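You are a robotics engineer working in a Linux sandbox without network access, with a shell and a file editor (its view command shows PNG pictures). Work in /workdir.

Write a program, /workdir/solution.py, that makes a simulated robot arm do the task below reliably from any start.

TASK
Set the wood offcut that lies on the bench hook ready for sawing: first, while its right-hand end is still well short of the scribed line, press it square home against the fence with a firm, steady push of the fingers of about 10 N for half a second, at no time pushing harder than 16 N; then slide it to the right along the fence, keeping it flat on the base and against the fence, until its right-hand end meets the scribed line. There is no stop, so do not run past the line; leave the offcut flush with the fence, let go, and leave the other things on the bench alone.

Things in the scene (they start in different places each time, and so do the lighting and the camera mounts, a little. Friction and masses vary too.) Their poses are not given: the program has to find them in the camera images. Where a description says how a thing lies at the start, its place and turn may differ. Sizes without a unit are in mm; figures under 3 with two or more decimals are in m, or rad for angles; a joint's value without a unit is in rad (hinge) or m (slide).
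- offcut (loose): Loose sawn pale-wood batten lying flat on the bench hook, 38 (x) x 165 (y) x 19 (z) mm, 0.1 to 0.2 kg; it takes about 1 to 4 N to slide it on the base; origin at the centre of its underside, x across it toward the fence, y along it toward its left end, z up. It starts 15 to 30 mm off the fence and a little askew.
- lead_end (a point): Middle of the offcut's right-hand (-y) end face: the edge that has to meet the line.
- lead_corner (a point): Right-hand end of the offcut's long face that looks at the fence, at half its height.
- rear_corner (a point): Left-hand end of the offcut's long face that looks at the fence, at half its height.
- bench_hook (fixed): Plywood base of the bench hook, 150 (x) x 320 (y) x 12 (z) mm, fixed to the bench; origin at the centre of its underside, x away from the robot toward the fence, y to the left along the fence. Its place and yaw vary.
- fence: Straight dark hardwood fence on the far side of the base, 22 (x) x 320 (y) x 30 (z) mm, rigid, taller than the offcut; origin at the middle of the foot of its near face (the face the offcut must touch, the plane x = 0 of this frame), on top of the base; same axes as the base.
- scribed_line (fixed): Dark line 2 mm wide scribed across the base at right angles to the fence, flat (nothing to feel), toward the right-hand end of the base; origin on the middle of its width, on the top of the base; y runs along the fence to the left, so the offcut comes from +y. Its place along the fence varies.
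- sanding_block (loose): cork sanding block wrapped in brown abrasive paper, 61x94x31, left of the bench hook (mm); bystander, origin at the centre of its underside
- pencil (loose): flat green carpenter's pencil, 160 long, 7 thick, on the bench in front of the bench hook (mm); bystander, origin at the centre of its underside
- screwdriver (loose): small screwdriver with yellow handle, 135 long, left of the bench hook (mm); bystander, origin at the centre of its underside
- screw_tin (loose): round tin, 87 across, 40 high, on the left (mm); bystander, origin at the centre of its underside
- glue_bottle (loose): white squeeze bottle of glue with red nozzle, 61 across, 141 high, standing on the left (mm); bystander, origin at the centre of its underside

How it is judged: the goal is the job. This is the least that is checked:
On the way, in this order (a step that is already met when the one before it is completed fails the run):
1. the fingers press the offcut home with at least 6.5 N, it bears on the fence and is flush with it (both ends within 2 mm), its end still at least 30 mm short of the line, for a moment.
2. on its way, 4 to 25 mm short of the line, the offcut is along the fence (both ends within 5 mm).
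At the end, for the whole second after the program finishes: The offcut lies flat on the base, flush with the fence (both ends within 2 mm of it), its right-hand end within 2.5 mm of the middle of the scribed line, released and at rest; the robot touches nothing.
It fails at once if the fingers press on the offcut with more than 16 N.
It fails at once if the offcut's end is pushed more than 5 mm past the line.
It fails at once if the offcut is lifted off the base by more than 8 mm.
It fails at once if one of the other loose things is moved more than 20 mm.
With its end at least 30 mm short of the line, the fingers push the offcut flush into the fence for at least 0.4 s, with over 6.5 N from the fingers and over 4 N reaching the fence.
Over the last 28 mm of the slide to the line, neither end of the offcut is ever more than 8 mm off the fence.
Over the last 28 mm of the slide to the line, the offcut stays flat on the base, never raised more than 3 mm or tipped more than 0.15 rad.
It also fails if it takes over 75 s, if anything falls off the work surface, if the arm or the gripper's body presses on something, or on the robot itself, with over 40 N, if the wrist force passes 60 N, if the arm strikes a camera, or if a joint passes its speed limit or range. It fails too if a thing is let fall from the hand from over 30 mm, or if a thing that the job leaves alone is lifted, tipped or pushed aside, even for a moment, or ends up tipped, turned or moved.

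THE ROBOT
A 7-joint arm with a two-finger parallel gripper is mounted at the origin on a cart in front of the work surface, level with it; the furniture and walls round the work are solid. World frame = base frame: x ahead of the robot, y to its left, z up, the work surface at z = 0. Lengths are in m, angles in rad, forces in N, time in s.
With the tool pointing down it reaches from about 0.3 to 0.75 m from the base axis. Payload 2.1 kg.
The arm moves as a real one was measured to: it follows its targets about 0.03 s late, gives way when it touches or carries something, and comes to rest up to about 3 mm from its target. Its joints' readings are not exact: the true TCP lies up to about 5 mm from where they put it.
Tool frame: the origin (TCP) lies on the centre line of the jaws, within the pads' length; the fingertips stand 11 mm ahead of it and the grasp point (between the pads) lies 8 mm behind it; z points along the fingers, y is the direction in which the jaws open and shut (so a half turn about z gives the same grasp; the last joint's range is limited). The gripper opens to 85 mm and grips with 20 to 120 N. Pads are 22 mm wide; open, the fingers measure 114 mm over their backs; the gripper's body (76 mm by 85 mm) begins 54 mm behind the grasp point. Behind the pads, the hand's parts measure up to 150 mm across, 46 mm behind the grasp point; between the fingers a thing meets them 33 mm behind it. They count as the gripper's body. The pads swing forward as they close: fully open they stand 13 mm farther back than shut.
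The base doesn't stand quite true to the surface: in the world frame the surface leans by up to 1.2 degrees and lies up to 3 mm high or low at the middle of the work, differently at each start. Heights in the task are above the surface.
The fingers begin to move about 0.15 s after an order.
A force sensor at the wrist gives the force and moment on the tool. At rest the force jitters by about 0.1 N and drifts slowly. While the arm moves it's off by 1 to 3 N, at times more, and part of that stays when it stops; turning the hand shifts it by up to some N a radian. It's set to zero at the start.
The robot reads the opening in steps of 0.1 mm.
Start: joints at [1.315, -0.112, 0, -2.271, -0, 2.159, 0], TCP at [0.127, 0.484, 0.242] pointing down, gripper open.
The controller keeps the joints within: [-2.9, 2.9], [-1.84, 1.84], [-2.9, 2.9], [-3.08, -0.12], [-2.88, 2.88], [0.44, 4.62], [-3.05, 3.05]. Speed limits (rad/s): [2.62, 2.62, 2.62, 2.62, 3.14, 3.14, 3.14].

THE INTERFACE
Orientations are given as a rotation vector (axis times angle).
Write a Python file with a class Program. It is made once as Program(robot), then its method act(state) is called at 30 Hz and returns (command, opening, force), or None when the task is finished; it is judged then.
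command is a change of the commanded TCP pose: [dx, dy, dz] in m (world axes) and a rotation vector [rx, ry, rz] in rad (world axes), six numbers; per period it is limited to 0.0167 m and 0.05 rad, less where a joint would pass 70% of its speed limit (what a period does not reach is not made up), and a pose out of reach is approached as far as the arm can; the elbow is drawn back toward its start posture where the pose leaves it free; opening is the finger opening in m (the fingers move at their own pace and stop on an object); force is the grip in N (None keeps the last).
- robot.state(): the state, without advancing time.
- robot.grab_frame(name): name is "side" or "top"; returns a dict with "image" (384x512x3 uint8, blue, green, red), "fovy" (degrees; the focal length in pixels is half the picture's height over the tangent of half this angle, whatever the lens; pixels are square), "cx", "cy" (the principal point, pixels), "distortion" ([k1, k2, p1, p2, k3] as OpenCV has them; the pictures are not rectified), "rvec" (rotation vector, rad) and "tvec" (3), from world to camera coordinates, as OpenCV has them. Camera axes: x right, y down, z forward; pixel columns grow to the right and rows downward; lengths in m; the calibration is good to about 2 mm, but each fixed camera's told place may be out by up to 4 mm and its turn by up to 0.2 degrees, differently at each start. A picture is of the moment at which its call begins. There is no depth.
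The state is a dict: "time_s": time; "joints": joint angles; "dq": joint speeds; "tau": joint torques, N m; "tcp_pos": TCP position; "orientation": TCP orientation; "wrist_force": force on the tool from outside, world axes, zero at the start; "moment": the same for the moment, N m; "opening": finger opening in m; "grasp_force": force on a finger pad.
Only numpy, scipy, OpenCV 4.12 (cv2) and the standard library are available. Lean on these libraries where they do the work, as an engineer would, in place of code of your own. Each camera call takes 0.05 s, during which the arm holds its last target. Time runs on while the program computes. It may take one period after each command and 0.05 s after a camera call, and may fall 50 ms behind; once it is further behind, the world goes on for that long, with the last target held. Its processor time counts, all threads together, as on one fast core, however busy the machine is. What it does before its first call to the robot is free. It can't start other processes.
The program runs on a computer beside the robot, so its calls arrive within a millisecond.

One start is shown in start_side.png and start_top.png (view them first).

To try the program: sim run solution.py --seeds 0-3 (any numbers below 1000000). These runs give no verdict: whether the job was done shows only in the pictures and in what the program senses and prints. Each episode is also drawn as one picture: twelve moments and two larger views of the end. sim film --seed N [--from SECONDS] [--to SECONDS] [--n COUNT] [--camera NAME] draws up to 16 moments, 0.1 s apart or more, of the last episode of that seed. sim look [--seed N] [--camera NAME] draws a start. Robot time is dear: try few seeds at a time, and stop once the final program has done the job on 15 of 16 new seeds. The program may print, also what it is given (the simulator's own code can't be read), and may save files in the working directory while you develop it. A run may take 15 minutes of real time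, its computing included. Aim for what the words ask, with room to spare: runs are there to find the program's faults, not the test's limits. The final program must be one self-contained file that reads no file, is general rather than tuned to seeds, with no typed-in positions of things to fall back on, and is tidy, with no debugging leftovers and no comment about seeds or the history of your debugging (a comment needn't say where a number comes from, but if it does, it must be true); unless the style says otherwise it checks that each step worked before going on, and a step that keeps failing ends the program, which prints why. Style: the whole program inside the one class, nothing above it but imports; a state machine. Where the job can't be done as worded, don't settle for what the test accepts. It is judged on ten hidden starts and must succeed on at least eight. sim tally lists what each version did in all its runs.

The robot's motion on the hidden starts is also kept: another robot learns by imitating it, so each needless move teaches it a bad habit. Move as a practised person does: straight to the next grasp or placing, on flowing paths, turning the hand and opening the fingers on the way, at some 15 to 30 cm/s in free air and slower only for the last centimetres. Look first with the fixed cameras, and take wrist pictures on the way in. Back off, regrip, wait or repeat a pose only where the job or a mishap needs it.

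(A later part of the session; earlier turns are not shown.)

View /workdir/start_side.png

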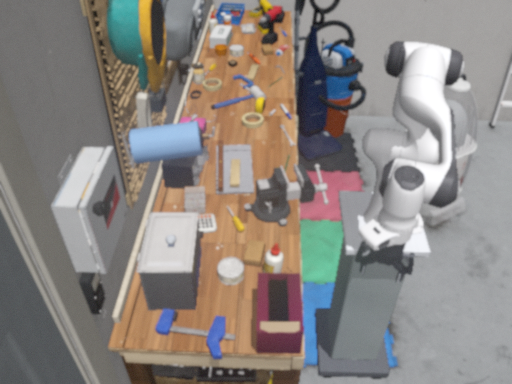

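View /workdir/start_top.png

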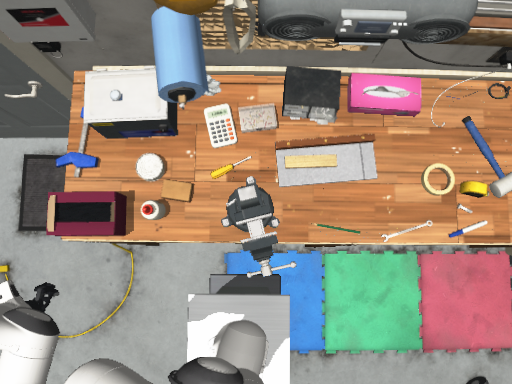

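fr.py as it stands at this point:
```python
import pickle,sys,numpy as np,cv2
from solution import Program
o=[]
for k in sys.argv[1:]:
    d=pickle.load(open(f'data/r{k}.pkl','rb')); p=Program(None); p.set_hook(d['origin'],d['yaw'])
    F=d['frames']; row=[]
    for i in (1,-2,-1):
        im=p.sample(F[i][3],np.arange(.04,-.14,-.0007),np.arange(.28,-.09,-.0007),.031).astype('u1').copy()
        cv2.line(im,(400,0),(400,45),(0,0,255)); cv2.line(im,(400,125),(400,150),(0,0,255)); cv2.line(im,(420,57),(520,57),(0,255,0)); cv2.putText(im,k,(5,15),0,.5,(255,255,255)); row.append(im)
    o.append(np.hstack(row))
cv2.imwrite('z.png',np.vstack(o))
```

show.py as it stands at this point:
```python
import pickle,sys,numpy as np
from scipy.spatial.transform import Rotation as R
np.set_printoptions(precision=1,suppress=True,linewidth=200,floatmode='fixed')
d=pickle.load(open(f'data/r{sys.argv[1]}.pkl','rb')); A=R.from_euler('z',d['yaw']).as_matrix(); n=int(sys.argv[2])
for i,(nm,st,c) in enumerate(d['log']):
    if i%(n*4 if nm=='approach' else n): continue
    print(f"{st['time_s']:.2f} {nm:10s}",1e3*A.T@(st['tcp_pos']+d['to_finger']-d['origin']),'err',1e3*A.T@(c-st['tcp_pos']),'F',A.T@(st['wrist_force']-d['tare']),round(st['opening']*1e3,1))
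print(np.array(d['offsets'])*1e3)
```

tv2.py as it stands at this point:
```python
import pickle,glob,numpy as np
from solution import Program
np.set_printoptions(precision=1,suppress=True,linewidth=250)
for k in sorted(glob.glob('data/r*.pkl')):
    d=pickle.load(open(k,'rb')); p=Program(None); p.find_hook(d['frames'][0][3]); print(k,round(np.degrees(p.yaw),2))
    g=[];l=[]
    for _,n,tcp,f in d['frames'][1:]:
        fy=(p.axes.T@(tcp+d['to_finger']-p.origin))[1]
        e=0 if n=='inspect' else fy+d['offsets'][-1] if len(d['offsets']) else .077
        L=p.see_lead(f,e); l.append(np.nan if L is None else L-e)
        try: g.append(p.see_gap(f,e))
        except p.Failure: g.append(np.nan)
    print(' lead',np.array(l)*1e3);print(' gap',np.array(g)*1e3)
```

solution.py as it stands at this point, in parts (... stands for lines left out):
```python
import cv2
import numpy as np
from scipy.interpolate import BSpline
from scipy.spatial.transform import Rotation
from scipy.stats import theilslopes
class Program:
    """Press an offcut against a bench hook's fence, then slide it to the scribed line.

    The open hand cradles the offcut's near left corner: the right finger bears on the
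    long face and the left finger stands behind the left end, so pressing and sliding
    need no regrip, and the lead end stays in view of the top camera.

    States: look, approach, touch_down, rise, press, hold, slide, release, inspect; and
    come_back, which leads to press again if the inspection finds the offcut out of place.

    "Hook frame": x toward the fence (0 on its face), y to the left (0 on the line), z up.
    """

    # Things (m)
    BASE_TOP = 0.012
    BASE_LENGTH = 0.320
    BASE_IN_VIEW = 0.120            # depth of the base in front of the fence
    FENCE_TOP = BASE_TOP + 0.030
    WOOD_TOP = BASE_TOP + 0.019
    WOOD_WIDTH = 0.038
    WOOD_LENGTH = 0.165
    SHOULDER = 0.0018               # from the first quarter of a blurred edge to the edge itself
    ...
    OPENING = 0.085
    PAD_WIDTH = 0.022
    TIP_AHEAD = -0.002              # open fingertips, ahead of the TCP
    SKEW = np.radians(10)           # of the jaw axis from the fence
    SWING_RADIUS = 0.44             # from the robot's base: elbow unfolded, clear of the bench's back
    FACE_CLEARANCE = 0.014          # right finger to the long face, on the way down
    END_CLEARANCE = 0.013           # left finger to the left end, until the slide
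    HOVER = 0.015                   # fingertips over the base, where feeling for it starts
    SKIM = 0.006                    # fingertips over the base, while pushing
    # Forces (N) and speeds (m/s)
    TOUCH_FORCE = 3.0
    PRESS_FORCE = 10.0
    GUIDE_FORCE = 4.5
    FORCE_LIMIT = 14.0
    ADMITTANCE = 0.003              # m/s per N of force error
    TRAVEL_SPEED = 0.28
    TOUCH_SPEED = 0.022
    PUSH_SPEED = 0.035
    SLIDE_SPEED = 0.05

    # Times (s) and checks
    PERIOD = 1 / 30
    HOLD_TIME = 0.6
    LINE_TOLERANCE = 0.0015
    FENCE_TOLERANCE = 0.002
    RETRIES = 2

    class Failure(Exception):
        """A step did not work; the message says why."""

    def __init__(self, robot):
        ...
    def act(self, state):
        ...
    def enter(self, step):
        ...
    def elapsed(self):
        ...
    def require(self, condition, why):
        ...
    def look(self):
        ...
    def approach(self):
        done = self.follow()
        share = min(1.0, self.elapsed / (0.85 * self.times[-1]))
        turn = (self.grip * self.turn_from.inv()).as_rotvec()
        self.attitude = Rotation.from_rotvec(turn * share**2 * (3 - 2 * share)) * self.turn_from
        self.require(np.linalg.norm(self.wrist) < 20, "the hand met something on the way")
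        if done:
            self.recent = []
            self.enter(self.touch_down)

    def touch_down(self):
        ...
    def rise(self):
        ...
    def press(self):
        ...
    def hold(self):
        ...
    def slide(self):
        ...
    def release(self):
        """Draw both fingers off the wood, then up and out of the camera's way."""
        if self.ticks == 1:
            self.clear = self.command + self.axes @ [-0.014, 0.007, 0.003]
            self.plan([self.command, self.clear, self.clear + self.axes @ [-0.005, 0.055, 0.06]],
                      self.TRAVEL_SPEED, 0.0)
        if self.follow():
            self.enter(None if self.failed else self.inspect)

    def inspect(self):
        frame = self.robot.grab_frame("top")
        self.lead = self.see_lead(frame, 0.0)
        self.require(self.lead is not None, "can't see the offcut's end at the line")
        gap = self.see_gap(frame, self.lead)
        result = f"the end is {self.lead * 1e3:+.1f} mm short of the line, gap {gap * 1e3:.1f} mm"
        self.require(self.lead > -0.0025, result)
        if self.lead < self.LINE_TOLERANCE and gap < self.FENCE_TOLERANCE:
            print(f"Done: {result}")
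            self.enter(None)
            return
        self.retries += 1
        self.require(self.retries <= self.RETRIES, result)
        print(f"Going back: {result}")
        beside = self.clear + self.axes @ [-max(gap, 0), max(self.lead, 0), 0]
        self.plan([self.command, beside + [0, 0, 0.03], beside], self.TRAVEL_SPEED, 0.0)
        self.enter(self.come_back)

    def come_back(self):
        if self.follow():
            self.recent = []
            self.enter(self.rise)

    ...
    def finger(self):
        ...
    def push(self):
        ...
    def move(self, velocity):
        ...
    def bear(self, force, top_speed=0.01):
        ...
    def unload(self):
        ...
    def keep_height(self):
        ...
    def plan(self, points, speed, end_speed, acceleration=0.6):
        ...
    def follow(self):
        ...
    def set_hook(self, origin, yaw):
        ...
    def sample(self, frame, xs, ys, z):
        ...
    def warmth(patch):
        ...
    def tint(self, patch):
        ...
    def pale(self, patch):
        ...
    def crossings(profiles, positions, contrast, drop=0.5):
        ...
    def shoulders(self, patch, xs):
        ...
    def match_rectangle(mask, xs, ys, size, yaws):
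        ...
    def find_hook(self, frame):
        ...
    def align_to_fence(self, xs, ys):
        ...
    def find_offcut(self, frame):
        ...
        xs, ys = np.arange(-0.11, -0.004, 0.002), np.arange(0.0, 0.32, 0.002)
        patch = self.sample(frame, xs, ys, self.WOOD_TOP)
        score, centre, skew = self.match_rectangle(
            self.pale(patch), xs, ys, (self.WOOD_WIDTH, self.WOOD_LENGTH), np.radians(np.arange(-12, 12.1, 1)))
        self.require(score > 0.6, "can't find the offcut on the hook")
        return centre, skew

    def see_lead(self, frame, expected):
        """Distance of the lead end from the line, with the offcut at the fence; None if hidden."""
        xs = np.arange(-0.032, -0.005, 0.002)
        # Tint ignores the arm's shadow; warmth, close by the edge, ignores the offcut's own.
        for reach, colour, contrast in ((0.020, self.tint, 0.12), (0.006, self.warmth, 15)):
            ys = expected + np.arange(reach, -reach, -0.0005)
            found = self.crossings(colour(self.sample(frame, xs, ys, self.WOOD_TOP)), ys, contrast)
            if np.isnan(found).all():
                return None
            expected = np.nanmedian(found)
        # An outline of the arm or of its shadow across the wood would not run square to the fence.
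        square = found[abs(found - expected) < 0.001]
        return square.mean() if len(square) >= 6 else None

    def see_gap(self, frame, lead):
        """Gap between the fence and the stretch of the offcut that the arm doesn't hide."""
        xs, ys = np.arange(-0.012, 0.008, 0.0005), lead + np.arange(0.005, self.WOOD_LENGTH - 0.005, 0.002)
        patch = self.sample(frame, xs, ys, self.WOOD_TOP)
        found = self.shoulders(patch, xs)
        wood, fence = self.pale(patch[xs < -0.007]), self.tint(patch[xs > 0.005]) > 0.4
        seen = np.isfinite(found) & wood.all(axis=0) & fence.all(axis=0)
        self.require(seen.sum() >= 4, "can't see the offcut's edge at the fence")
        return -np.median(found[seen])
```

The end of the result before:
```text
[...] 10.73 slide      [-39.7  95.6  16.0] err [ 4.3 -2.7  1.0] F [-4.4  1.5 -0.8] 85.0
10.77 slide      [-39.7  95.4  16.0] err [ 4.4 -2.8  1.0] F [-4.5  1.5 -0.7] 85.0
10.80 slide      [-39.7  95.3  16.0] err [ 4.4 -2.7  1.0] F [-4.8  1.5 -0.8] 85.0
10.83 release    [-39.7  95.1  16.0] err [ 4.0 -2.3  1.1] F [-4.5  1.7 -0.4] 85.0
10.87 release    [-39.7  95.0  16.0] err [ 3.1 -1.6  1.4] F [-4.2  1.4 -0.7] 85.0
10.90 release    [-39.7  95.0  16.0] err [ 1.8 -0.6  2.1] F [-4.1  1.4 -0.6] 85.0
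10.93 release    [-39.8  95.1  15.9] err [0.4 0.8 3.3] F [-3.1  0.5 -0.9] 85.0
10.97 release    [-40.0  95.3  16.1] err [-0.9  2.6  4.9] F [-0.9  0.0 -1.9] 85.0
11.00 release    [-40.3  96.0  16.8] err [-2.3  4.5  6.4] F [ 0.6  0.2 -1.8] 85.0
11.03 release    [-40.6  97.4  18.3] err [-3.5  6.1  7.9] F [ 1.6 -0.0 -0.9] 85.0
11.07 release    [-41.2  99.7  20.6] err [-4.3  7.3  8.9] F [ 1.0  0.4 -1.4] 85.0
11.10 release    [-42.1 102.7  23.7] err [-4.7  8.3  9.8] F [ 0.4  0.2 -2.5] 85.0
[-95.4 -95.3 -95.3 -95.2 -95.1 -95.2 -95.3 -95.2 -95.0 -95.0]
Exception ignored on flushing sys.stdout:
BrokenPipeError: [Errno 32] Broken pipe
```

```bash
cd /workdir; python3 - <<'E'
s=open('solution.py').read()
def between(a,b,new):
    global s
    i=s.index(a); j=s.index(b,i) if b else len(s)
    s=s[:i]+new+s[j:]
between('        """Draw both fingers','        if self.follow():\n            self.enter(None if','''        """Draw straight off the wood, so as not to drag it, then up and out of the camera's way."""
        if self.ticks == 1:
            way = np.array([[0, 0, 0], [-0.012, 0.002, 0], [-0.022, 0.005, 0], [-0.022, 0.060, 0.060]])
            points = self.command + way @ self.axes.T
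            self.clear = points[2]
            self.plan(points, self.TRAVEL_SPEED, 0.0)
''')
open('solution.py','w').write(s)
E
python3 - <<'E'
import pickle,glob,numpy as np
np.set_printoptions(precision=1,suppress=True,linewidth=250)
for k in sorted(glob.glob('/workdir/data/r*.pkl')):
    d=pickle.load(open(k,'rb')); L=d['log']; i=[n for n,_,_ in L].index('rise'); td=[s['wrist_force'][2] for n,s,_ in L if n=='touch_down']
    print(k[-10:],'z',round(1e3*(L[i][1]['tcp_pos']+d['to_finger'])[2],1),np.array([s['wrist_force'][2] for _,s,_ in L[i-4:i+4]]),'noise',np.ptp(td[:-3]).round(1))
E
cat solution.py wrap2.txt > dev.py; sim run dev.py --seeds 2; printf '    def bear(s,force,top_speed=.01): return super().bear(0.3 if s.step==s.slide else force,top_speed)\n' >> dev.py;  sim run dev.py --seeds 4-6;  python3 fr.py 477111 562446 557005 815569; for k in 562446 557005 815569; do python3 show.py $k 1 | tail -1; done; python3 show.py 562446 3 | grep -E "slide|release"
```

View /workdir/z.png

```text
477111.pkl z 8.7 [-0.3 -0.4 -0.7 11.1  0.5 -0.2 -0.1 -0.1] noise 1.6
511617.pkl z 18.7 [-0.2 -0.1  0.1  6.   6.3  5.7  4.1  1.4] noise 1.0
543497.pkl z 8.1 [-0.7 -0.9 -0.2 11.4  1.6 -0.1  0.  -0.7] noise 1.4
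557005.pkl z 7.2 [ 0.4  0.5  2.1  7.   5.9  5.6  0.7 -0.3] noise 1.5
562446.pkl z 14.0 [ 0.  -0.2 -0.3  6.2  3.3 -0.  -0.  -0.6] noise 1.7
600760.pkl z 14.3 [ 0.1  0.3  0.3  8.6  8.3  5.5  3.  -0.1] noise 1.3
772404.pkl z 10.1 [-0.   0.5  0.8 10.9  4.1  5.9  1.5 -0.5] noise 1.2
815569.pkl z 13.0 [ 0.1 -0.3  0.3 21.2  1.5  4.3  2.7 -0.1] noise 0.9
seed 2: ran (15.12 s, 0.06 s of it while the program computed)
  peaks (forces smoothed over 0.04 s; joint_speed as a share of its limit): {'wrist_N': 9.96, 'joint_speed': 0.26}
  printed:
    Pressed home with 9.6 N, 68 mm short of the line
    Done: the end is -0.2 mm short of the line, gap -0.2 mm
    CLEAR VIEW lead -0.4, rear-165 0.5 gaps [ 0.  -0.2]
    key 477111
seed 2 drawn, picture: /workdir/pics/film_22_2.png
1 run
seed 4: ran (17.17 s, 0.07 s of it while the program computed)
  peaks (forces smoothed over 0.04 s; joint_speed as a share of its limit): {'wrist_N': 10.39, 'joint_speed': 0.26}
  printed:
    Pressed home with 9.6 N, 93 mm short of the line
    Done: the end is -0.3 mm short of the line, gap -0.0 mm
    CLEAR VIEW lead -0.3, rear-165 1.2 gaps [-0.2 -0.3]
    key 562446
seed 5: ran (16.59 s, 0.06 s of it while the program computed)
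  peaks (forces smoothed over 0.04 s; joint_speed as a share of its limit): {'wrist_N': 9.44, 'joint_speed': 0.28}
  printed:
    Pressed home with 9.5 N, 71 mm short of the line
    Done: the end is -0.2 mm short of the line, gap -0.0 mm
    CLEAR VIEW lead -0.2, rear-165 -1.8 gaps [-0.2  0.4]
    key 557005
seed 6: ran (18.27 s, 0.05 s of it while the program computed)
  peaks (forces smoothed over 0.04 s; joint_speed as a share of its limit): {'wrist_N': 10.25, 'joint_speed': 0.3}
  printed:
    Pressed home with 9.7 N, 77 mm short of the line
    Going back: the end is +2.5 mm short of the line, gap 0.8 mm
    Stopped in hold: can't see the offcut's end at the fence
    key 815569
seed 4 drawn, picture: /workdir/pics/film_25_4.png
seed 5 drawn, picture: /workdir/pics/film_25_5.png
seed 6 drawn, picture: /workdir/pics/film_25_6.png
3 run
[-99.7 -99.6 -99.8 -99.6 -99.7 -99.6 -99.6 -92.8 -92.2 -85.7 -84.9 -85.1]
[-97.1 -96.9 -96.6 -96.7 -95.4 -86.3 -82.8 -82.4 -82.5 -82.5 -82.0 -82.2]
[-97.0 -96.9 -97.2 -97.1 -96.6 -92.5 -87.4]
8.97 slide      [-32.5 192.6  20.2] err [ 7.8 -1.6  1.3] F [-9.7  0.8  0.7] 85.0
9.07 slide      [-32.6 192.5  20.2] err [ 6.3 -2.5  1.1] F [-9.4  1.7  1.3] 85.0
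9.17 slide      [-32.7 192.4  20.2] err [ 4.9 -4.4  1.0] F [-8.4  3.7  3.0] 85.0
9.32 slide      [-32.8 191.3  20.2] err [ 3.6 -6.3  0.8] F [-5.2  3.1  0.2] 85.0
9.42 slide      [-33.0 186.7  20.4] err [ 2.9 -5.7  0.5] F [-2.9  2.1 -1.2] 85.0
9.57 slide      [-33.2 180.1  20.7] err [ 2.8 -4.0 -0.3] F [-1.3  0.3 -0.2] 85.0
9.67 slide      [-33.1 177.3  20.2] err [ 2.5 -6.2 -0.0] F [-0.7  1.4 -0.2] 85.0
9.82 slide      [-33.1 169.7  20.1] err [ 2.1 -3.6  0.0] F [-0.3 -0.3 -0.7] 85.0
9.92 slide      [-33.0 166.3  20.0] err [ 1.8 -5.2  0.1] F [-1.1  0.7  0.6] 85.0
10.02 slide      [-33.1 161.8  20.1] err [ 1.7 -5.7 -0.1] F [-0.7  0.2 -0.7] 85.0
10.17 slide      [-33.0 155.9  20.0] err [ 1.5 -4.7 -0.1] F [-0.4  0.8  0.5] 85.0
10.27 slide      [-33.0 151.9  20.1] err [ 1.5 -5.8 -0.2] F [-0.4  1.4 -0.7] 85.0
10.42 slide      [-32.9 145.1  20.0] err [ 1.4 -4.0 -0.3] F [-0.7  0.8 -0.2] 85.0
10.52 slide      [-32.9 141.9  20.1] err [ 1.3 -5.8 -0.4] F [-0.5  1.2 -0.7] 85.0
10.67 slide      [-32.9 134.4  20.0] err [ 1.3 -3.3 -0.4] F [-0.1 -0.4  0.4] 85.0
10.77 slide      [-32.8 131.2  19.9] err [ 1.3 -5.1 -0.3] F [-0.1  0.3 -0.3] 85.0
10.87 slide      [-32.8 126.9  19.8] err [ 1.3 -5.7 -0.2] F [-0.7  1.1  0.3] 85.0
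11.02 slide      [-32.7 120.9  19.9] err [ 1.4 -4.8 -0.2] F [-0.2  1.2  0.7] 85.0
11.12 slide      [-32.7 117.0  19.9] err [ 1.3 -5.9 -0.2] F [-0.9  0.9  0.6] 85.0
11.27 slide      [-32.7 110.0  19.9] err [ 1.3 -3.8 -0.3] F [-0.0  0.6  0.5] 85.0
11.37 slide      [-32.6 106.9  19.9] err [ 1.2 -5.0 -0.2] F [-1.2  1.3  0.2] 85.0
11.52 slide      [-32.6 101.1  19.9] err [ 1.2 -2.9 -0.3] F [ 0.3  0.5 -0.5] 85.0
11.62 slide      [-32.6  99.1  19.9] err [ 1.2 -4.0 -0.3] F [-0.6  1.0  0.1] 85.0
11.72 slide      [-32.5  96.4  19.9] err [ 1.3 -4.1 -0.3] F [0.1 1.5 0.1] 85.0
11.87 slide      [-32.5  93.3  19.9] err [ 1.2 -3.6 -0.3] F [-0.4  0.7  0.7] 85.0
11.97 slide      [-32.5  91.3  20.0] err [ 1.2 -3.6 -0.4] F [-0.2  0.9  1.0] 85.0
12.12 slide      [-32.5  88.6  19.9] err [ 1.2 -2.5 -0.4] F [-0.1  0.7  0.4] 85.0
12.22 slide      [-32.4  88.1  20.0] err [ 1.2 -3.1 -0.4] F [-0.5  1.3  0.5] 85.0
12.37 slide      [-32.4  86.5  20.0] err [ 1.2 -2.5 -0.5] F [-0.0  0.6  1.2] 85.0
12.47 slide      [-32.4  85.9  19.9] err [ 1.1 -2.6 -0.5] F [-0.5  1.0  1.0] 85.0
12.57 slide      [-32.4  85.5  20.0] err [ 1.1 -2.7 -0.5] F [-0.5  1.1  0.8] 85.0
12.72 release    [-32.4  85.0  19.9] err [-0.5 -1.9 -0.5] F [-0.4  1.0  0.9] 85.0
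12.82 release    [-33.6  84.9  19.5] err [-6.6 -0.6 -0.1] F [2.2 0.4 0.5] 85.0
12.92 release    [-41.9  85.9  18.3] err [-8.5  3.6  4.1] F [ 1.7 -0.6  0.0] 85.0
13.02 release    [-52.3  91.3  22.1] err [ 0.1 11.1 13.6] F [-1.4 -0.8 -1.4] 85.0
13.12 release    [-51.9 106.0  39.0] err [-1.0  8.3  9.4] F [ 0.0 -0.2 -2.3] 85.0
13.22 release    [-50.1 122.1  56.6] err [-3.1  1.9  2.4] F [1.1 2.5 0.2] 85.0
13.32 release    [-51.3 130.8  65.2] err [-2.0  1.0  2.2] F [-0.5  1.1  1.6] 85.0
13.42 release    [-52.6 134.7  69.5] err [-0.7  2.8  4.1] F [-0.1  0.5 -0.0] 85.0
13.52 release    [-52.5 139.6  74.9] err [-0.9  1.5  2.7] F [ 0.7 -0.1  0.7] 85.0
13.62 release    [-52.1 143.9  79.5] err [-1.2 -1.2 -0.2] F [-0.1  1.4  0.2] 85.0
```

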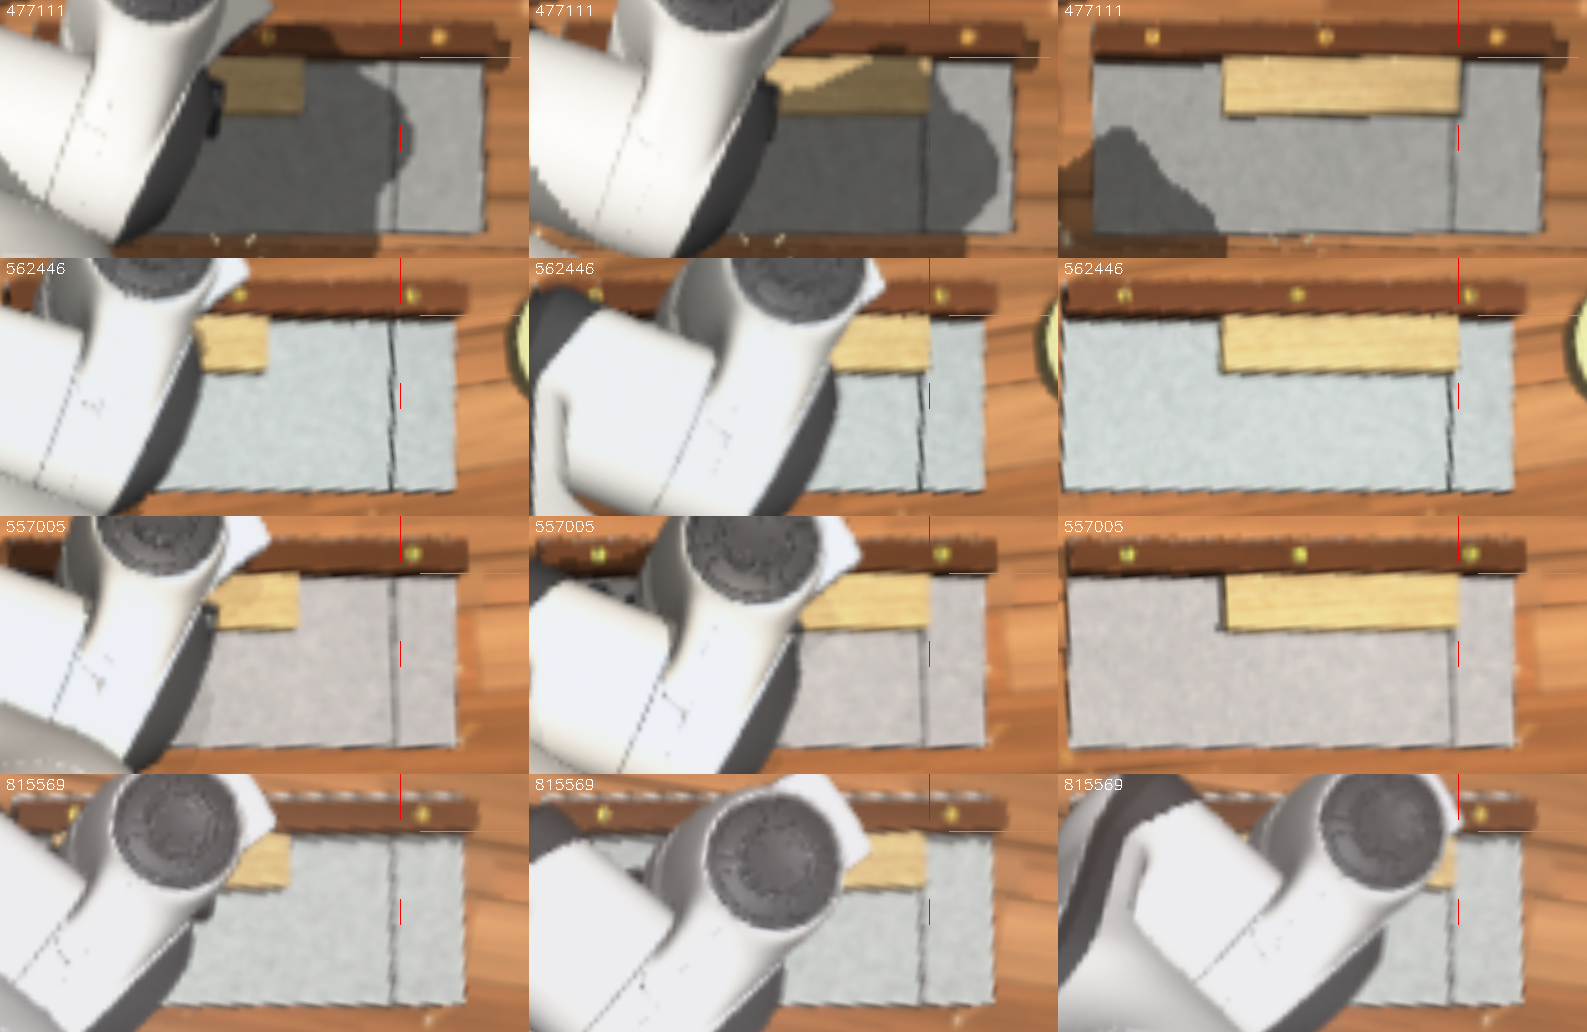

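```bash
cd /workdir; python3 - <<'E'
s=open('solution.py').read()
def rep(a,b):
    global s
    assert s.count(a)==1,a
    s=s.replace(a,b)
def between(a,b,new):
    global s
    i=s.index(a); j=s.index(b,i) if b else len(s)
    s=s[:i]+new+s[j:]
between('    def see_lead','    def see_gap','''    def see_lead(self, frame, expected):
        """Distance of the lead end from the line, with the offcut at the fence; None if hidden."""
        # Roughly: the first wood met from the right, where the arm is not. Exactly: by warmth.
        xs, ys = np.arange(-0.032, -0.005, 0.002), expected + np.arange(-0.015, 0.020, 0.0005)
        first = self.pale(self.sample(frame, xs, ys, self.WOOD_TOP)).argmax(axis=1)
        if not first.any():
            return None
        ys = np.median(ys[first[first > 0]]) + np.arange(0.006, -0.006, -0.0005)
        found = self.crossings(self.warmth(self.sample(frame, xs, ys, self.WOOD_TOP)), ys, 15)
        found = found[np.isfinite(found)]
        if len(found) < 6:
            return None
        square = found[abs(found - np.median(found)) < 0.001]
        return square.mean() if len(square) >= 6 else None

''')
rep('TOUCH_SPEED = 0.022','TOUCH_SPEED = 0.02')
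rep('''        result = f"the end is {self.lead * 1e3:+.1f} mm short of the line, gap {gap * 1e3:.1f} mm"''',
'''        side = "short of" if self.lead > 0 else "past"
        result = f"the end is {abs(self.lead) * 1e3:.1f} mm {side} the line, fence gap {gap * 1e3:.1f} mm"''')
rep("self.require(self.lead > -0.0025, result)","self.require(self.lead > -self.OVERRUN_LIMIT, result)")
rep("    FENCE_TOLERANCE","    OVERRUN_LIMIT = 0.0025\n    FENCE_TOLERANCE")
rep("# Times (s) and checks","# Times (s) and tolerances (m)")
open('solution.py','w').write(s)
E
python3 tv2.py; cat solution.py wrap2.txt > dev.py; printf '    def bear(s,force,top_speed=.01): return super().bear(0.3 if s.step==s.slide else force,top_speed)\n' >> dev.py;  sim run dev.py --seeds 6; python3 show.py 815569 1 | tail -1; cat solution.py
```

```text
data/r477111.pkl -0.0
 lead [-0.4 -0.1  0.   0.3  0.2  0.   0.3 -0.4  0.1 -0.  -0.2  nan]
 gap [ 0.  -0.  -0.1 -0.1 -0.3 -0.5 -0.5 -0.4 -0.1 -0.1 -0.2  nan]
data/r511617.pkl -9.42
 lead [ 0.1  0.3  0.6  0.3  0.3  0.2  0.2  0.1  0.2 -0.1 -0.3  0.2  0.1  0.1  0.1]
 gap [-0.4 -0.5 -0.4 -0.4 -0.4 -0.3 -0.3 -0.3 -0.2 -0.2 -0.2 -0.1 -0.1 -0.2 -0.3]
data/r543497.pkl 1.97
 lead [-0.3 -0.1 -0.  -0.3 -0.1 -0.  -0.2 -0.1  0.1 -0.7 -0.   0.1  0.3  nan]
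 gap [ 0.1  0.1  0.2  0.2 -0.3 -0.6  0.3  0.6  0.4  0.3  0.1 -0.  -0.1  nan]
data/r557005.pkl -5.31
 lead [  nan   nan -14.4 -14.5 -13.3  -4.1  -0.6  -0.2  -0.3  -0.3   0.1  -0.   -0.2   nan]
 gap [-0.4 -0.5 -1.   0.   0.2  nan  nan  nan  nan  nan  nan  nan -0.   nan]
data/r562446.pkl -9.7
 lead [-14.6 -14.4 -14.6 -14.4 -14.6 -14.5 -14.5  -7.7  -7.1  -0.6   0.2  -0.   -0.1   0.1  -0.3   nan]
 gap [-0.2 -0.3 -0.8 -0.2 -0.5  nan  nan  nan  nan  nan  nan  nan  nan  nan -0.   nan]
data/r600760.pkl 10.41
 lead [ 0.1  0.1 -0.1  0.1 -0.  -0.1 -0.1 -0.1 -0.2 -0.1 -0.1  0. ]
 gap [-0.1 -0.1 -0.2 -0.3 -0.1  0.3  0.4 -0.1  0.3  0.1  0.2  0.3]
data/r772404.pkl -6.41
 lead [-0.4 -0.3 -0.3 -0.2 -0.1 -0.2 -0.3 -0.2  0.   0.   1.4  nan]
 gap [ 0.  -0.1 -0.  -0.1 -0.6 -0.1 -0.4 -0.6  0.   0.1 -0.1  nan]
data/r815569.pkl 9.39
 lead [-9.7 -9.6 -9.8 -9.7 -9.2 -5.1  0.  -0.2  nan  nan  nan  2.6 -7.4]
 gap [ nan  nan  nan  nan -1.9  nan  nan  nan  nan  nan  nan  0.9  nan]
seed 6: ran (15.78 s, 0.05 s of it while the program computed)
  peaks (forces smoothed over 0.04 s; joint_speed as a share of its limit): {'wrist_N': 9.89, 'joint_speed': 0.3}
  printed:
    Pressed home with 9.5 N, 77 mm short of the line
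    Done: the end is 0.0 mm short of the line, fence gap 0.9 mm
    CLEAR VIEW lead 0.0, rear-165 0.9 gaps [0.5 1. ]
    key 815569
seed 6 drawn, picture: /workdir/pics/film_26_6.png
1 run
[-97.0 -96.9 -97.1 -97.0 -95.9 -87.0 -87.2 -87.7]
import cv2
import numpy as np
from scipy.interpolate import BSpline
from scipy.spatial.transform import Rotation
from scipy.stats import theilslopes


class Program:
    """Press an offcut against a bench hook's fence, then slide it to the scribed line.

    The open hand cradles the offcut's near left corner: the right finger bears on the
    long face and the left finger stands behind the left end, so pressing and sliding
    need no regrip, and the lead end stays in view of the top camera.

    States: look, approach, touch_down, rise, press, hold, slide, release, inspect; and
    come_back, which leads to press again if the inspection finds the offcut out of place.

    "Hook frame": x toward the fence (0 on its face), y to the left (0 on the line), z up.
    """

    # Things (m)
    BASE_TOP = 0.012
    BASE_LENGTH = 0.320
    BASE_IN_VIEW = 0.120            # depth of the base in front of the fence
    FENCE_TOP = BASE_TOP + 0.030
    WOOD_TOP = BASE_TOP + 0.019
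    WOOD_WIDTH = 0.038
    WOOD_LENGTH = 0.165
    SHOULDER = 0.0018               # from the first quarter of a blurred edge to the edge itself

    # Hand
    OPENING = 0.085
    PAD_WIDTH = 0.022
    TIP_AHEAD = -0.002              # open fingertips, ahead of the TCP
    SKEW = np.radians(10)           # of the jaw axis from the fence
    SWING_RADIUS = 0.44             # from the robot's base: elbow unfolded, clear of the bench's back
    FACE_CLEARANCE = 0.014          # right finger to the long face, on the way down
    END_CLEARANCE = 0.013           # left finger to the left end, until the slide
    HOVER = 0.015                   # fingertips over the base, where feeling for it starts
    SKIM = 0.006                    # fingertips over the base, while pushing

    # Forces (N) and speeds (m/s)
    TOUCH_FORCE = 3.0
    PRESS_FORCE = 10.0
    GUIDE_FORCE = 4.5
    FORCE_LIMIT = 14.0
    ADMITTANCE = 0.003              # m/s per N of force error
    TRAVEL_SPEED = 0.28
    TOUCH_SPEED = 0.02
    PUSH_SPEED = 0.035
    SLIDE_SPEED = 0.05

    # Times (s) and tolerances (m)
    PERIOD = 1 / 30
    HOLD_TIME = 0.6
    LINE_TOLERANCE = 0.0015
    OVERRUN_LIMIT = 0.0025
    FENCE_TOLERANCE = 0.002
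    RETRIES = 2

    class Failure(Exception):
        """A step did not work; the message says why."""

    def __init__(self, robot):
        self.robot = robot
        self.command = None
        self.step = self.look
        self.ticks = 0
        self.retries = 0
        self.failed = False

    # ------------------------------------------------------------------ state machine

    def act(self, state):
        self.tcp = np.array(state["tcp_pos"])
        self.wrist = np.array(state["wrist_force"])
        if self.command is None:
            self.command = self.tcp.copy()
            self.attitude = Rotation.from_rotvec(state["orientation"])
        position, attitude = self.command.copy(), self.attitude
        self.ticks += 1
        try:
            self.step()
        except self.Failure as failure:
            print(f"Stopped in {self.step.__name__}: {failure}")
            self.failed = True
            touching = self.step in (self.press, self.hold, self.slide)
            self.enter(self.release if touching else None)
        if self.step is None:
            return None
        turn = (self.attitude * attitude.inv()).as_rotvec()
        return np.r_[self.command - position, turn], self.OPENING, None

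    def enter(self, step):
        self.step, self.ticks = step, 0

    @property
    def elapsed(self):
        return self.ticks * self.PERIOD

    def require(self, condition, why):
        if not condition:
            raise self.Failure(why)

    def look(self):
        """Find the hook and the offcut, and plan the way to them."""
        frame = self.robot.grab_frame("top")
        self.find_hook(frame)
        centre, skew = self.find_offcut(frame)
        self.lead = centre[1] - self.WOOD_LENGTH / 2
        self.require(self.lead > 0.035, "the offcut lies too near the line to be pressed home first")

        self.grip = Rotation.from_euler("xz", [np.pi, self.yaw - self.SKEW])
        # The right pad's front inner corner does the pressing; the left pad's, the sliding.
        self.to_finger = self.grip.apply([self.PAD_WIDTH / 2, self.OPENING / 2, self.TIP_AHEAD])
        left_end = centre[1] + (self.WOOD_LENGTH + self.WOOD_WIDTH * abs(skew)) / 2
        y = left_end + self.END_CLEARANCE - self.OPENING * np.cos(self.SKEW)
        x = centre[0] - self.WOOD_WIDTH / 2 - skew * (y - centre[1]) - self.FACE_CLEARANCE
        hover = self.origin + self.axes @ [x, y, self.BASE_TOP + self.HOVER] - self.to_finger

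        # Swing round the base at the start height, over the clutter, and curve down beside the offcut.
        start = self.command
        corner = np.r_[hover[:2], start[2] - 0.02]
        bow = (start + corner) / 2
        bow[:2] *= self.SWING_RADIUS / np.linalg.norm(bow[:2])
        inward = (corner - bow) / np.linalg.norm(corner - bow)
        self.plan([start, bow, corner - 0.10 * inward, corner, corner - [0, 0, 0.10], hover],
                  self.TRAVEL_SPEED, self.TOUCH_SPEED)
        self.turn_from = self.attitude
        self.enter(self.approach)

    def approach(self):
        done = self.follow()
        share = min(1.0, self.elapsed / (0.85 * self.times[-1]))
        turn = (self.grip * self.turn_from.inv()).as_rotvec()
        self.attitude = Rotation.from_rotvec(turn * share**2 * (3 - 2 * share)) * self.turn_from
        self.require(np.linalg.norm(self.wrist) < 20, "the hand met something on the way")
        if done:
            self.recent = []
            self.enter(self.touch_down)

    def touch_down(self):
        """Feel for the base: the cameras don't give its height well enough."""
        self.recent.append(self.wrist)
        if self.ticks > 4 and self.wrist[2] - np.median(self.recent[-12:], axis=0)[2] > self.TOUCH_FORCE:
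            self.skim_z = self.tcp[2] + self.SKIM
            self.enter(self.rise)
            return
        self.require(self.elapsed * self.TOUCH_SPEED < 2.5 * self.HOVER, "no base under the fingers")
        self.move([0, 0, -self.TOUCH_SPEED])

    def rise(self):
        """Lift the fingertips just clear of the base and zero the force."""
        self.recent.append(self.wrist)
        self.move([0, 0, self.keep_height()])
        self.require(self.elapsed < 2, "the fingers didn't clear the base")
        if self.ticks >= 8 and abs(self.skim_z - self.tcp[2]) < 0.0015:
            self.tare = np.mean(self.recent[-3:], axis=0)
            self.enter(self.press)

    def press(self):
        """Push the offcut up to the fence and build up the force."""
        gap = -self.WOOD_WIDTH - self.finger[0]
        self.require(gap > -0.02 and self.elapsed < 8, "the offcut never bore on the fence")
        speed = min(np.clip(2.5 * gap, 0.014, self.PUSH_SPEED), 0.3 * self.elapsed)
        rise = self.unload() if self.push[0] > self.GUIDE_FORCE else self.keep_height()
        self.move([self.bear(self.PRESS_FORCE, speed), 0, rise])
        if self.push[0] > self.PRESS_FORCE - 1:
            self.require(gap < 0.015, "the offcut stuck short of the fence")
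            self.steady = []
            self.enter(self.hold)

    def hold(self):
        """Keep up a steady, level push."""
        self.move([self.bear(self.PRESS_FORCE), 0, self.unload()])
        self.steady = self.steady + [self.push[0]] if abs(self.push[0] - self.PRESS_FORCE) < 1.5 else []
        self.require(self.elapsed < 4, "the push didn't become steady")
        if len(self.steady) * self.PERIOD < self.HOLD_TIME:
            return
        lead = self.see_lead(self.robot.grab_frame("top"), self.lead)
        self.require(lead is not None, "can't see the offcut's end at the fence")
        print(f"Pressed home with {np.mean(self.steady):.1f} N, {lead * 1e3:.0f} mm short of the line")
        self.offsets = [lead - self.finger[1]]
        self.enter(self.slide)

    def slide(self):
        """Slide along the fence under a light push, watching the lead end.

        Between pictures the end is taken to move with the hand. It can only lag, as the
        finger slips, so this errs on the near side of the line.
        """
        if self.ticks % 7 == 0:
            lead = self.see_lead(self.robot.grab_frame("top"), self.finger[1] + self.offsets[-1])
            if lead is not None:
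                self.offsets.append(lead - self.finger[1])
        remaining = self.finger[1] + np.mean(self.offsets[-2:])
        self.require(self.elapsed < 10, "the offcut didn't slide to the line")
        if remaining < 0.0003:
            self.enter(self.release)
            return
        speed = min(self.SLIDE_SPEED, 0.004 + 2.5 * remaining, 0.1 * self.elapsed)
        speed *= np.clip((self.FORCE_LIMIT - np.linalg.norm(self.push)) / 3, 0, 1)
        self.move([self.bear(self.GUIDE_FORCE), -speed, self.keep_height()])

    def release(self):
        """Draw straight off the wood, so as not to drag it, then up and out of the camera's way."""
        if self.ticks == 1:
            way = np.array([[0, 0, 0], [-0.012, 0.002, 0], [-0.022, 0.005, 0], [-0.022, 0.060, 0.060]])
            points = self.command + way @ self.axes.T
            self.clear = points[2]
            self.plan(points, self.TRAVEL_SPEED, 0.0)
        if self.follow():
            self.enter(None if self.failed else self.inspect)

    def inspect(self):
        frame = self.robot.grab_frame("top")
        self.lead = self.see_lead(frame, 0.0)
        self.require(self.lead is not None, "can't see the offcut's end at the line")
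        gap = self.see_gap(frame, self.lead)
        side = "short of" if self.lead > 0 else "past"
        result = f"the end is {abs(self.lead) * 1e3:.1f} mm {side} the line, fence gap {gap * 1e3:.1f} mm"
        self.require(self.lead > -self.OVERRUN_LIMIT, result)
        if self.lead < self.LINE_TOLERANCE and gap < self.FENCE_TOLERANCE:
            print(f"Done: {result}")
            self.enter(None)
            return
        self.retries += 1
        self.require(self.retries <= self.RETRIES, result)
        print(f"Going back: {result}")
        beside = self.clear + self.axes @ [-max(gap, 0), max(self.lead, 0), 0]
        self.plan([self.command, beside + [0, 0, 0.03], beside], self.TRAVEL_SPEED, 0.0)
        self.enter(self.come_back)

    def come_back(self):
        if self.follow():
            self.recent = []
            self.enter(self.rise)

    # ------------------------------------------------------------------ motion

    @property
    def finger(self):
        """The right finger's pressing corner, in the hook frame."""
        return self.axes.T @ (self.tcp + self.to_finger - self.origin)

    @property
    def push(self):
        """Force of the fingers on the offcut, in the hook frame."""
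        return self.axes.T @ (self.tare - self.wrist)

    def move(self, velocity):
        self.command = self.command + self.axes @ velocity * self.PERIOD

    def bear(self, force, top_speed=0.01):
        """Speed toward the fence that brings the push to the given force."""
        return np.clip(self.ADMITTANCE * (force - self.push[0]), -0.015, top_speed)

    def unload(self):
        """Upward speed that keeps the gripping pad from dragging the wood up or down."""
        return np.clip(-0.4 * self.ADMITTANCE * self.push[2], -0.005, 0.005)

    def keep_height(self):
        return np.clip(5.0 * (self.skim_z - self.tcp[2]), -0.03, 0.03)

    def plan(self, points, speed, end_speed, acceleration=0.6):
        """Time a quadratic B-spline with the given control points."""
        knots = np.r_[0, 0, np.linspace(0, 1, len(points) - 1), 1, 1]
        self.path = BSpline(knots, np.array(points), 2)(np.linspace(0, 1, 400))
        steps = np.linalg.norm(np.diff(self.path, axis=0), axis=1)
        along = np.cumsum(steps) - steps / 2
        speeds = np.sqrt(np.minimum(2 * acceleration * along,
                                    end_speed**2 + acceleration * (steps.sum() - along)))
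        self.times = np.r_[0, np.cumsum(steps / np.minimum(speeds, speed))]

    def follow(self):
        """Advance along the planned path; true at its end."""
        self.command = np.array([np.interp(self.elapsed, self.times, c) for c in self.path.T])
        return self.elapsed >= self.times[-1]

    # ------------------------------------------------------------------ vision

    def set_hook(self, origin, yaw):
        self.origin, self.yaw = np.array(origin, float), yaw
        self.axes = Rotation.from_euler("z", yaw).as_matrix()

    def sample(self, frame, xs, ys, z):
        """The picture resampled on a level grid of the hook frame: rows xs, columns ys."""
        grid = np.stack(np.broadcast_arrays(xs[:, None], ys[None, :], z), axis=-1)
        focal = frame["image"].shape[0] / 2 / np.tan(np.radians(frame["fovy"]) / 2)
        camera = np.array([[focal, 0, frame["cx"]], [0, focal, frame["cy"]], [0, 0, 1]])
        pixels, _ = cv2.projectPoints(grid.reshape(-1, 3) @ self.axes.T + self.origin,
                                      frame["rvec"], frame["tvec"], camera, frame["distortion"])
        pixels = pixels.reshape(len(xs), len(ys), 2).astype(np.float32)
        return cv2.remap(frame["image"].astype(np.float32), pixels, None, cv2.INTER_LINEAR)

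    @staticmethod
    def warmth(patch):
        """Red less blue: high on wood, near zero on the grey base, lit or in shadow."""
        return patch[..., 2] - patch[..., 0]

    def tint(self, patch):
        """Warmth as a share of the red: the same on wood in light and in shadow."""
        return self.warmth(patch) / np.maximum(patch[..., 2], 1)

    def pale(self, patch):
        """Mask of the offcut's colour."""
        return (self.tint(patch) > 0.2) & (patch[..., 1] > 0.77 * patch[..., 2])

    @staticmethod
    def crossings(profiles, positions, contrast, drop=0.5):
        """Where each row has first made this share of its step down; NaN if it has no such step."""
        fifth = len(positions) // 5
        found = np.full(len(profiles), np.nan)
        for row, profile in enumerate(profiles):
            high, low = np.median(profile[:fifth]), np.median(profile[-fifth:])
            level = high - drop * (high - low)
            i = np.argmax(profile < level)
            if high - low > contrast and i > 0:
                found[row] = np.interp(level, profile[[i, i - 1]], positions[[i, i - 1]])
        return found

    def shoulders(self, patch, xs):
        """Where each column's top surface meets the fence's dark face.

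        The face is narrower than the blur, so only the start of the step is undisturbed.
        """
        found = self.crossings(np.minimum.accumulate(patch[..., 2]).T, xs, 12, drop=0.25)
        return found + np.copysign(self.SHOULDER, xs[1] - xs[0])

    @staticmethod
    def match_rectangle(mask, xs, ys, size, yaws):
        """Score, centre and yaw of the rectangle best filled by the mask and clear of it around."""
        cell, rim = xs[1] - xs[0], 0.012
        half = (np.array(size) / 2 + rim) @ [[1, 0.4], [0.4, 1]]
        x, y = np.meshgrid(*(np.arange(-n, n + 1) * cell for n in (half / cell).astype(int)), indexing="ij")
        best = (-1.0, None, None)
        for yaw in yaws:
            outside = np.maximum(abs(x * np.cos(yaw) + y * np.sin(yaw)) - size[0] / 2,
                                 abs(y * np.cos(yaw) - x * np.sin(yaw)) - size[1] / 2)
            inner, ring = outside <= 0, (outside > 0) & (outside < rim)
            score = cv2.filter2D(mask.astype(np.float32), -1, inner / inner.sum() - ring / ring.sum(),
                                 borderType=cv2.BORDER_CONSTANT)
            _, top, _, (column, row) = cv2.minMaxLoc(score)
            if top > best[0]:
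                best = (top, np.array([xs[row], ys[column]]), yaw)
        return best

    def find_hook(self, frame):
        """Set the hook frame from the grey base, the fence and the line."""
        self.set_hook([0, 0, 0], 0.0)
        xs, ys = np.arange(0.3, 0.8, 0.004), np.arange(-0.7, 0.7, 0.004)
        patch = self.sample(frame, xs, ys, self.BASE_TOP)
        bright = patch.max(axis=2)
        grey = (np.ptp(patch, axis=2) < 0.2 * bright) & (bright > 90)
        score, centre, yaw = self.match_rectangle(
            grey, xs, ys, (self.BASE_IN_VIEW, self.BASE_LENGTH), np.radians(np.arange(-20, 21, 2)))
        self.require(score > 0.55, "can't find the bench hook")
        self.set_hook(np.r_[centre + self.BASE_IN_VIEW / 2 * np.array([np.cos(yaw), np.sin(yaw)]), 0], yaw)

        # The fence: roughly where its brown ends, then exactly where its top meets its dark face.
        xs, ys = np.arange(0.013, -0.011, -0.0005), np.arange(-0.14, 0.14, 0.003)
        patch = self.sample(frame, xs, ys, self.FENCE_TOP)
        self.align_to_fence(self.crossings(self.warmth(patch).T, xs, 25), ys)
        xs = np.arange(0.009, -0.005, -0.0005)
        self.align_to_fence(self.shoulders(self.sample(frame, xs, ys, self.FENCE_TOP), xs), ys)

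        xs, ys = np.arange(-0.105, -0.015, 0.002), np.arange(-0.15, -0.04, 0.0005)
        profile = self.sample(frame, xs, ys, self.BASE_TOP)[..., 1].mean(axis=0, keepdims=True)
        dip = cv2.morphologyEx(profile, cv2.MORPH_BLACKHAT, np.ones((1, 25)))[0]
        self.require(dip.max() > 0.07 * np.median(profile), "can't find the scribed line")
        weights = np.maximum(dip - 0.3 * dip.max(), 0) * (abs(ys - ys[dip.argmax()]) < 0.006)
        self.set_hook(self.origin + np.average(ys, weights=weights) * self.axes[:, 1], self.yaw)

    def align_to_fence(self, xs, ys):
        """Put the hook frame's y axis through these points of the fence's edge; NaN marks a miss."""
        seen = np.isfinite(xs)
        self.require(seen.mean() > 0.5, "can't make out the fence")
        slope, x = theilslopes(xs[seen], ys[seen], method="joint")[:2]
        self.set_hook(self.origin + x * self.axes[:, 0], self.yaw - np.arctan(slope))

    def find_offcut(self, frame):
        """Centre and yaw of the offcut in the hook frame."""
        xs, ys = np.arange(-0.11, -0.004, 0.002), np.arange(0.0, 0.32, 0.002)
        patch = self.sample(frame, xs, ys, self.WOOD_TOP)
        score, centre, skew = self.match_rectangle(
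            self.pale(patch), xs, ys, (self.WOOD_WIDTH, self.WOOD_LENGTH), np.radians(np.arange(-12, 12.1, 1)))
        self.require(score > 0.6, "can't find the offcut on the hook")
        return centre, skew

    def see_lead(self, frame, expected):
        """Distance of the lead end from the line, with the offcut at the fence; None if hidden."""
        # Roughly: the first wood met from the right, where the arm is not. Exactly: by warmth.
        xs, ys = np.arange(-0.032, -0.005, 0.002), expected + np.arange(-0.015, 0.020, 0.0005)
        first = self.pale(self.sample(frame, xs, ys, self.WOOD_TOP)).argmax(axis=1)
        if not first.any():
            return None
        ys = np.median(ys[first[first > 0]]) + np.arange(0.006, -0.006, -0.0005)
        found = self.crossings(self.warmth(self.sample(frame, xs, ys, self.WOOD_TOP)), ys, 15)
        found = found[np.isfinite(found)]
        if len(found) < 6:
            return None
        square = found[abs(found - np.median(found)) < 0.001]
        return square.mean() if len(square) >= 6 else None

    def see_gap(self, frame, lead):
        """Gap between the fence and the stretch of the offcut that the arm doesn't hide."""
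        xs, ys = np.arange(-0.012, 0.008, 0.0005), lead + np.arange(0.005, self.WOOD_LENGTH - 0.005, 0.002)
        patch = self.sample(frame, xs, ys, self.WOOD_TOP)
        found = self.shoulders(patch, xs)
        wood, fence = self.pale(patch[xs < -0.007]), self.tint(patch[xs > 0.005]) > 0.4
        seen = np.isfinite(found) & wood.all(axis=0) & fence.all(axis=0)
        self.require(seen.sum() >= 4, "can't see the offcut's edge at the fence")
        return -np.median(found[seen])
```

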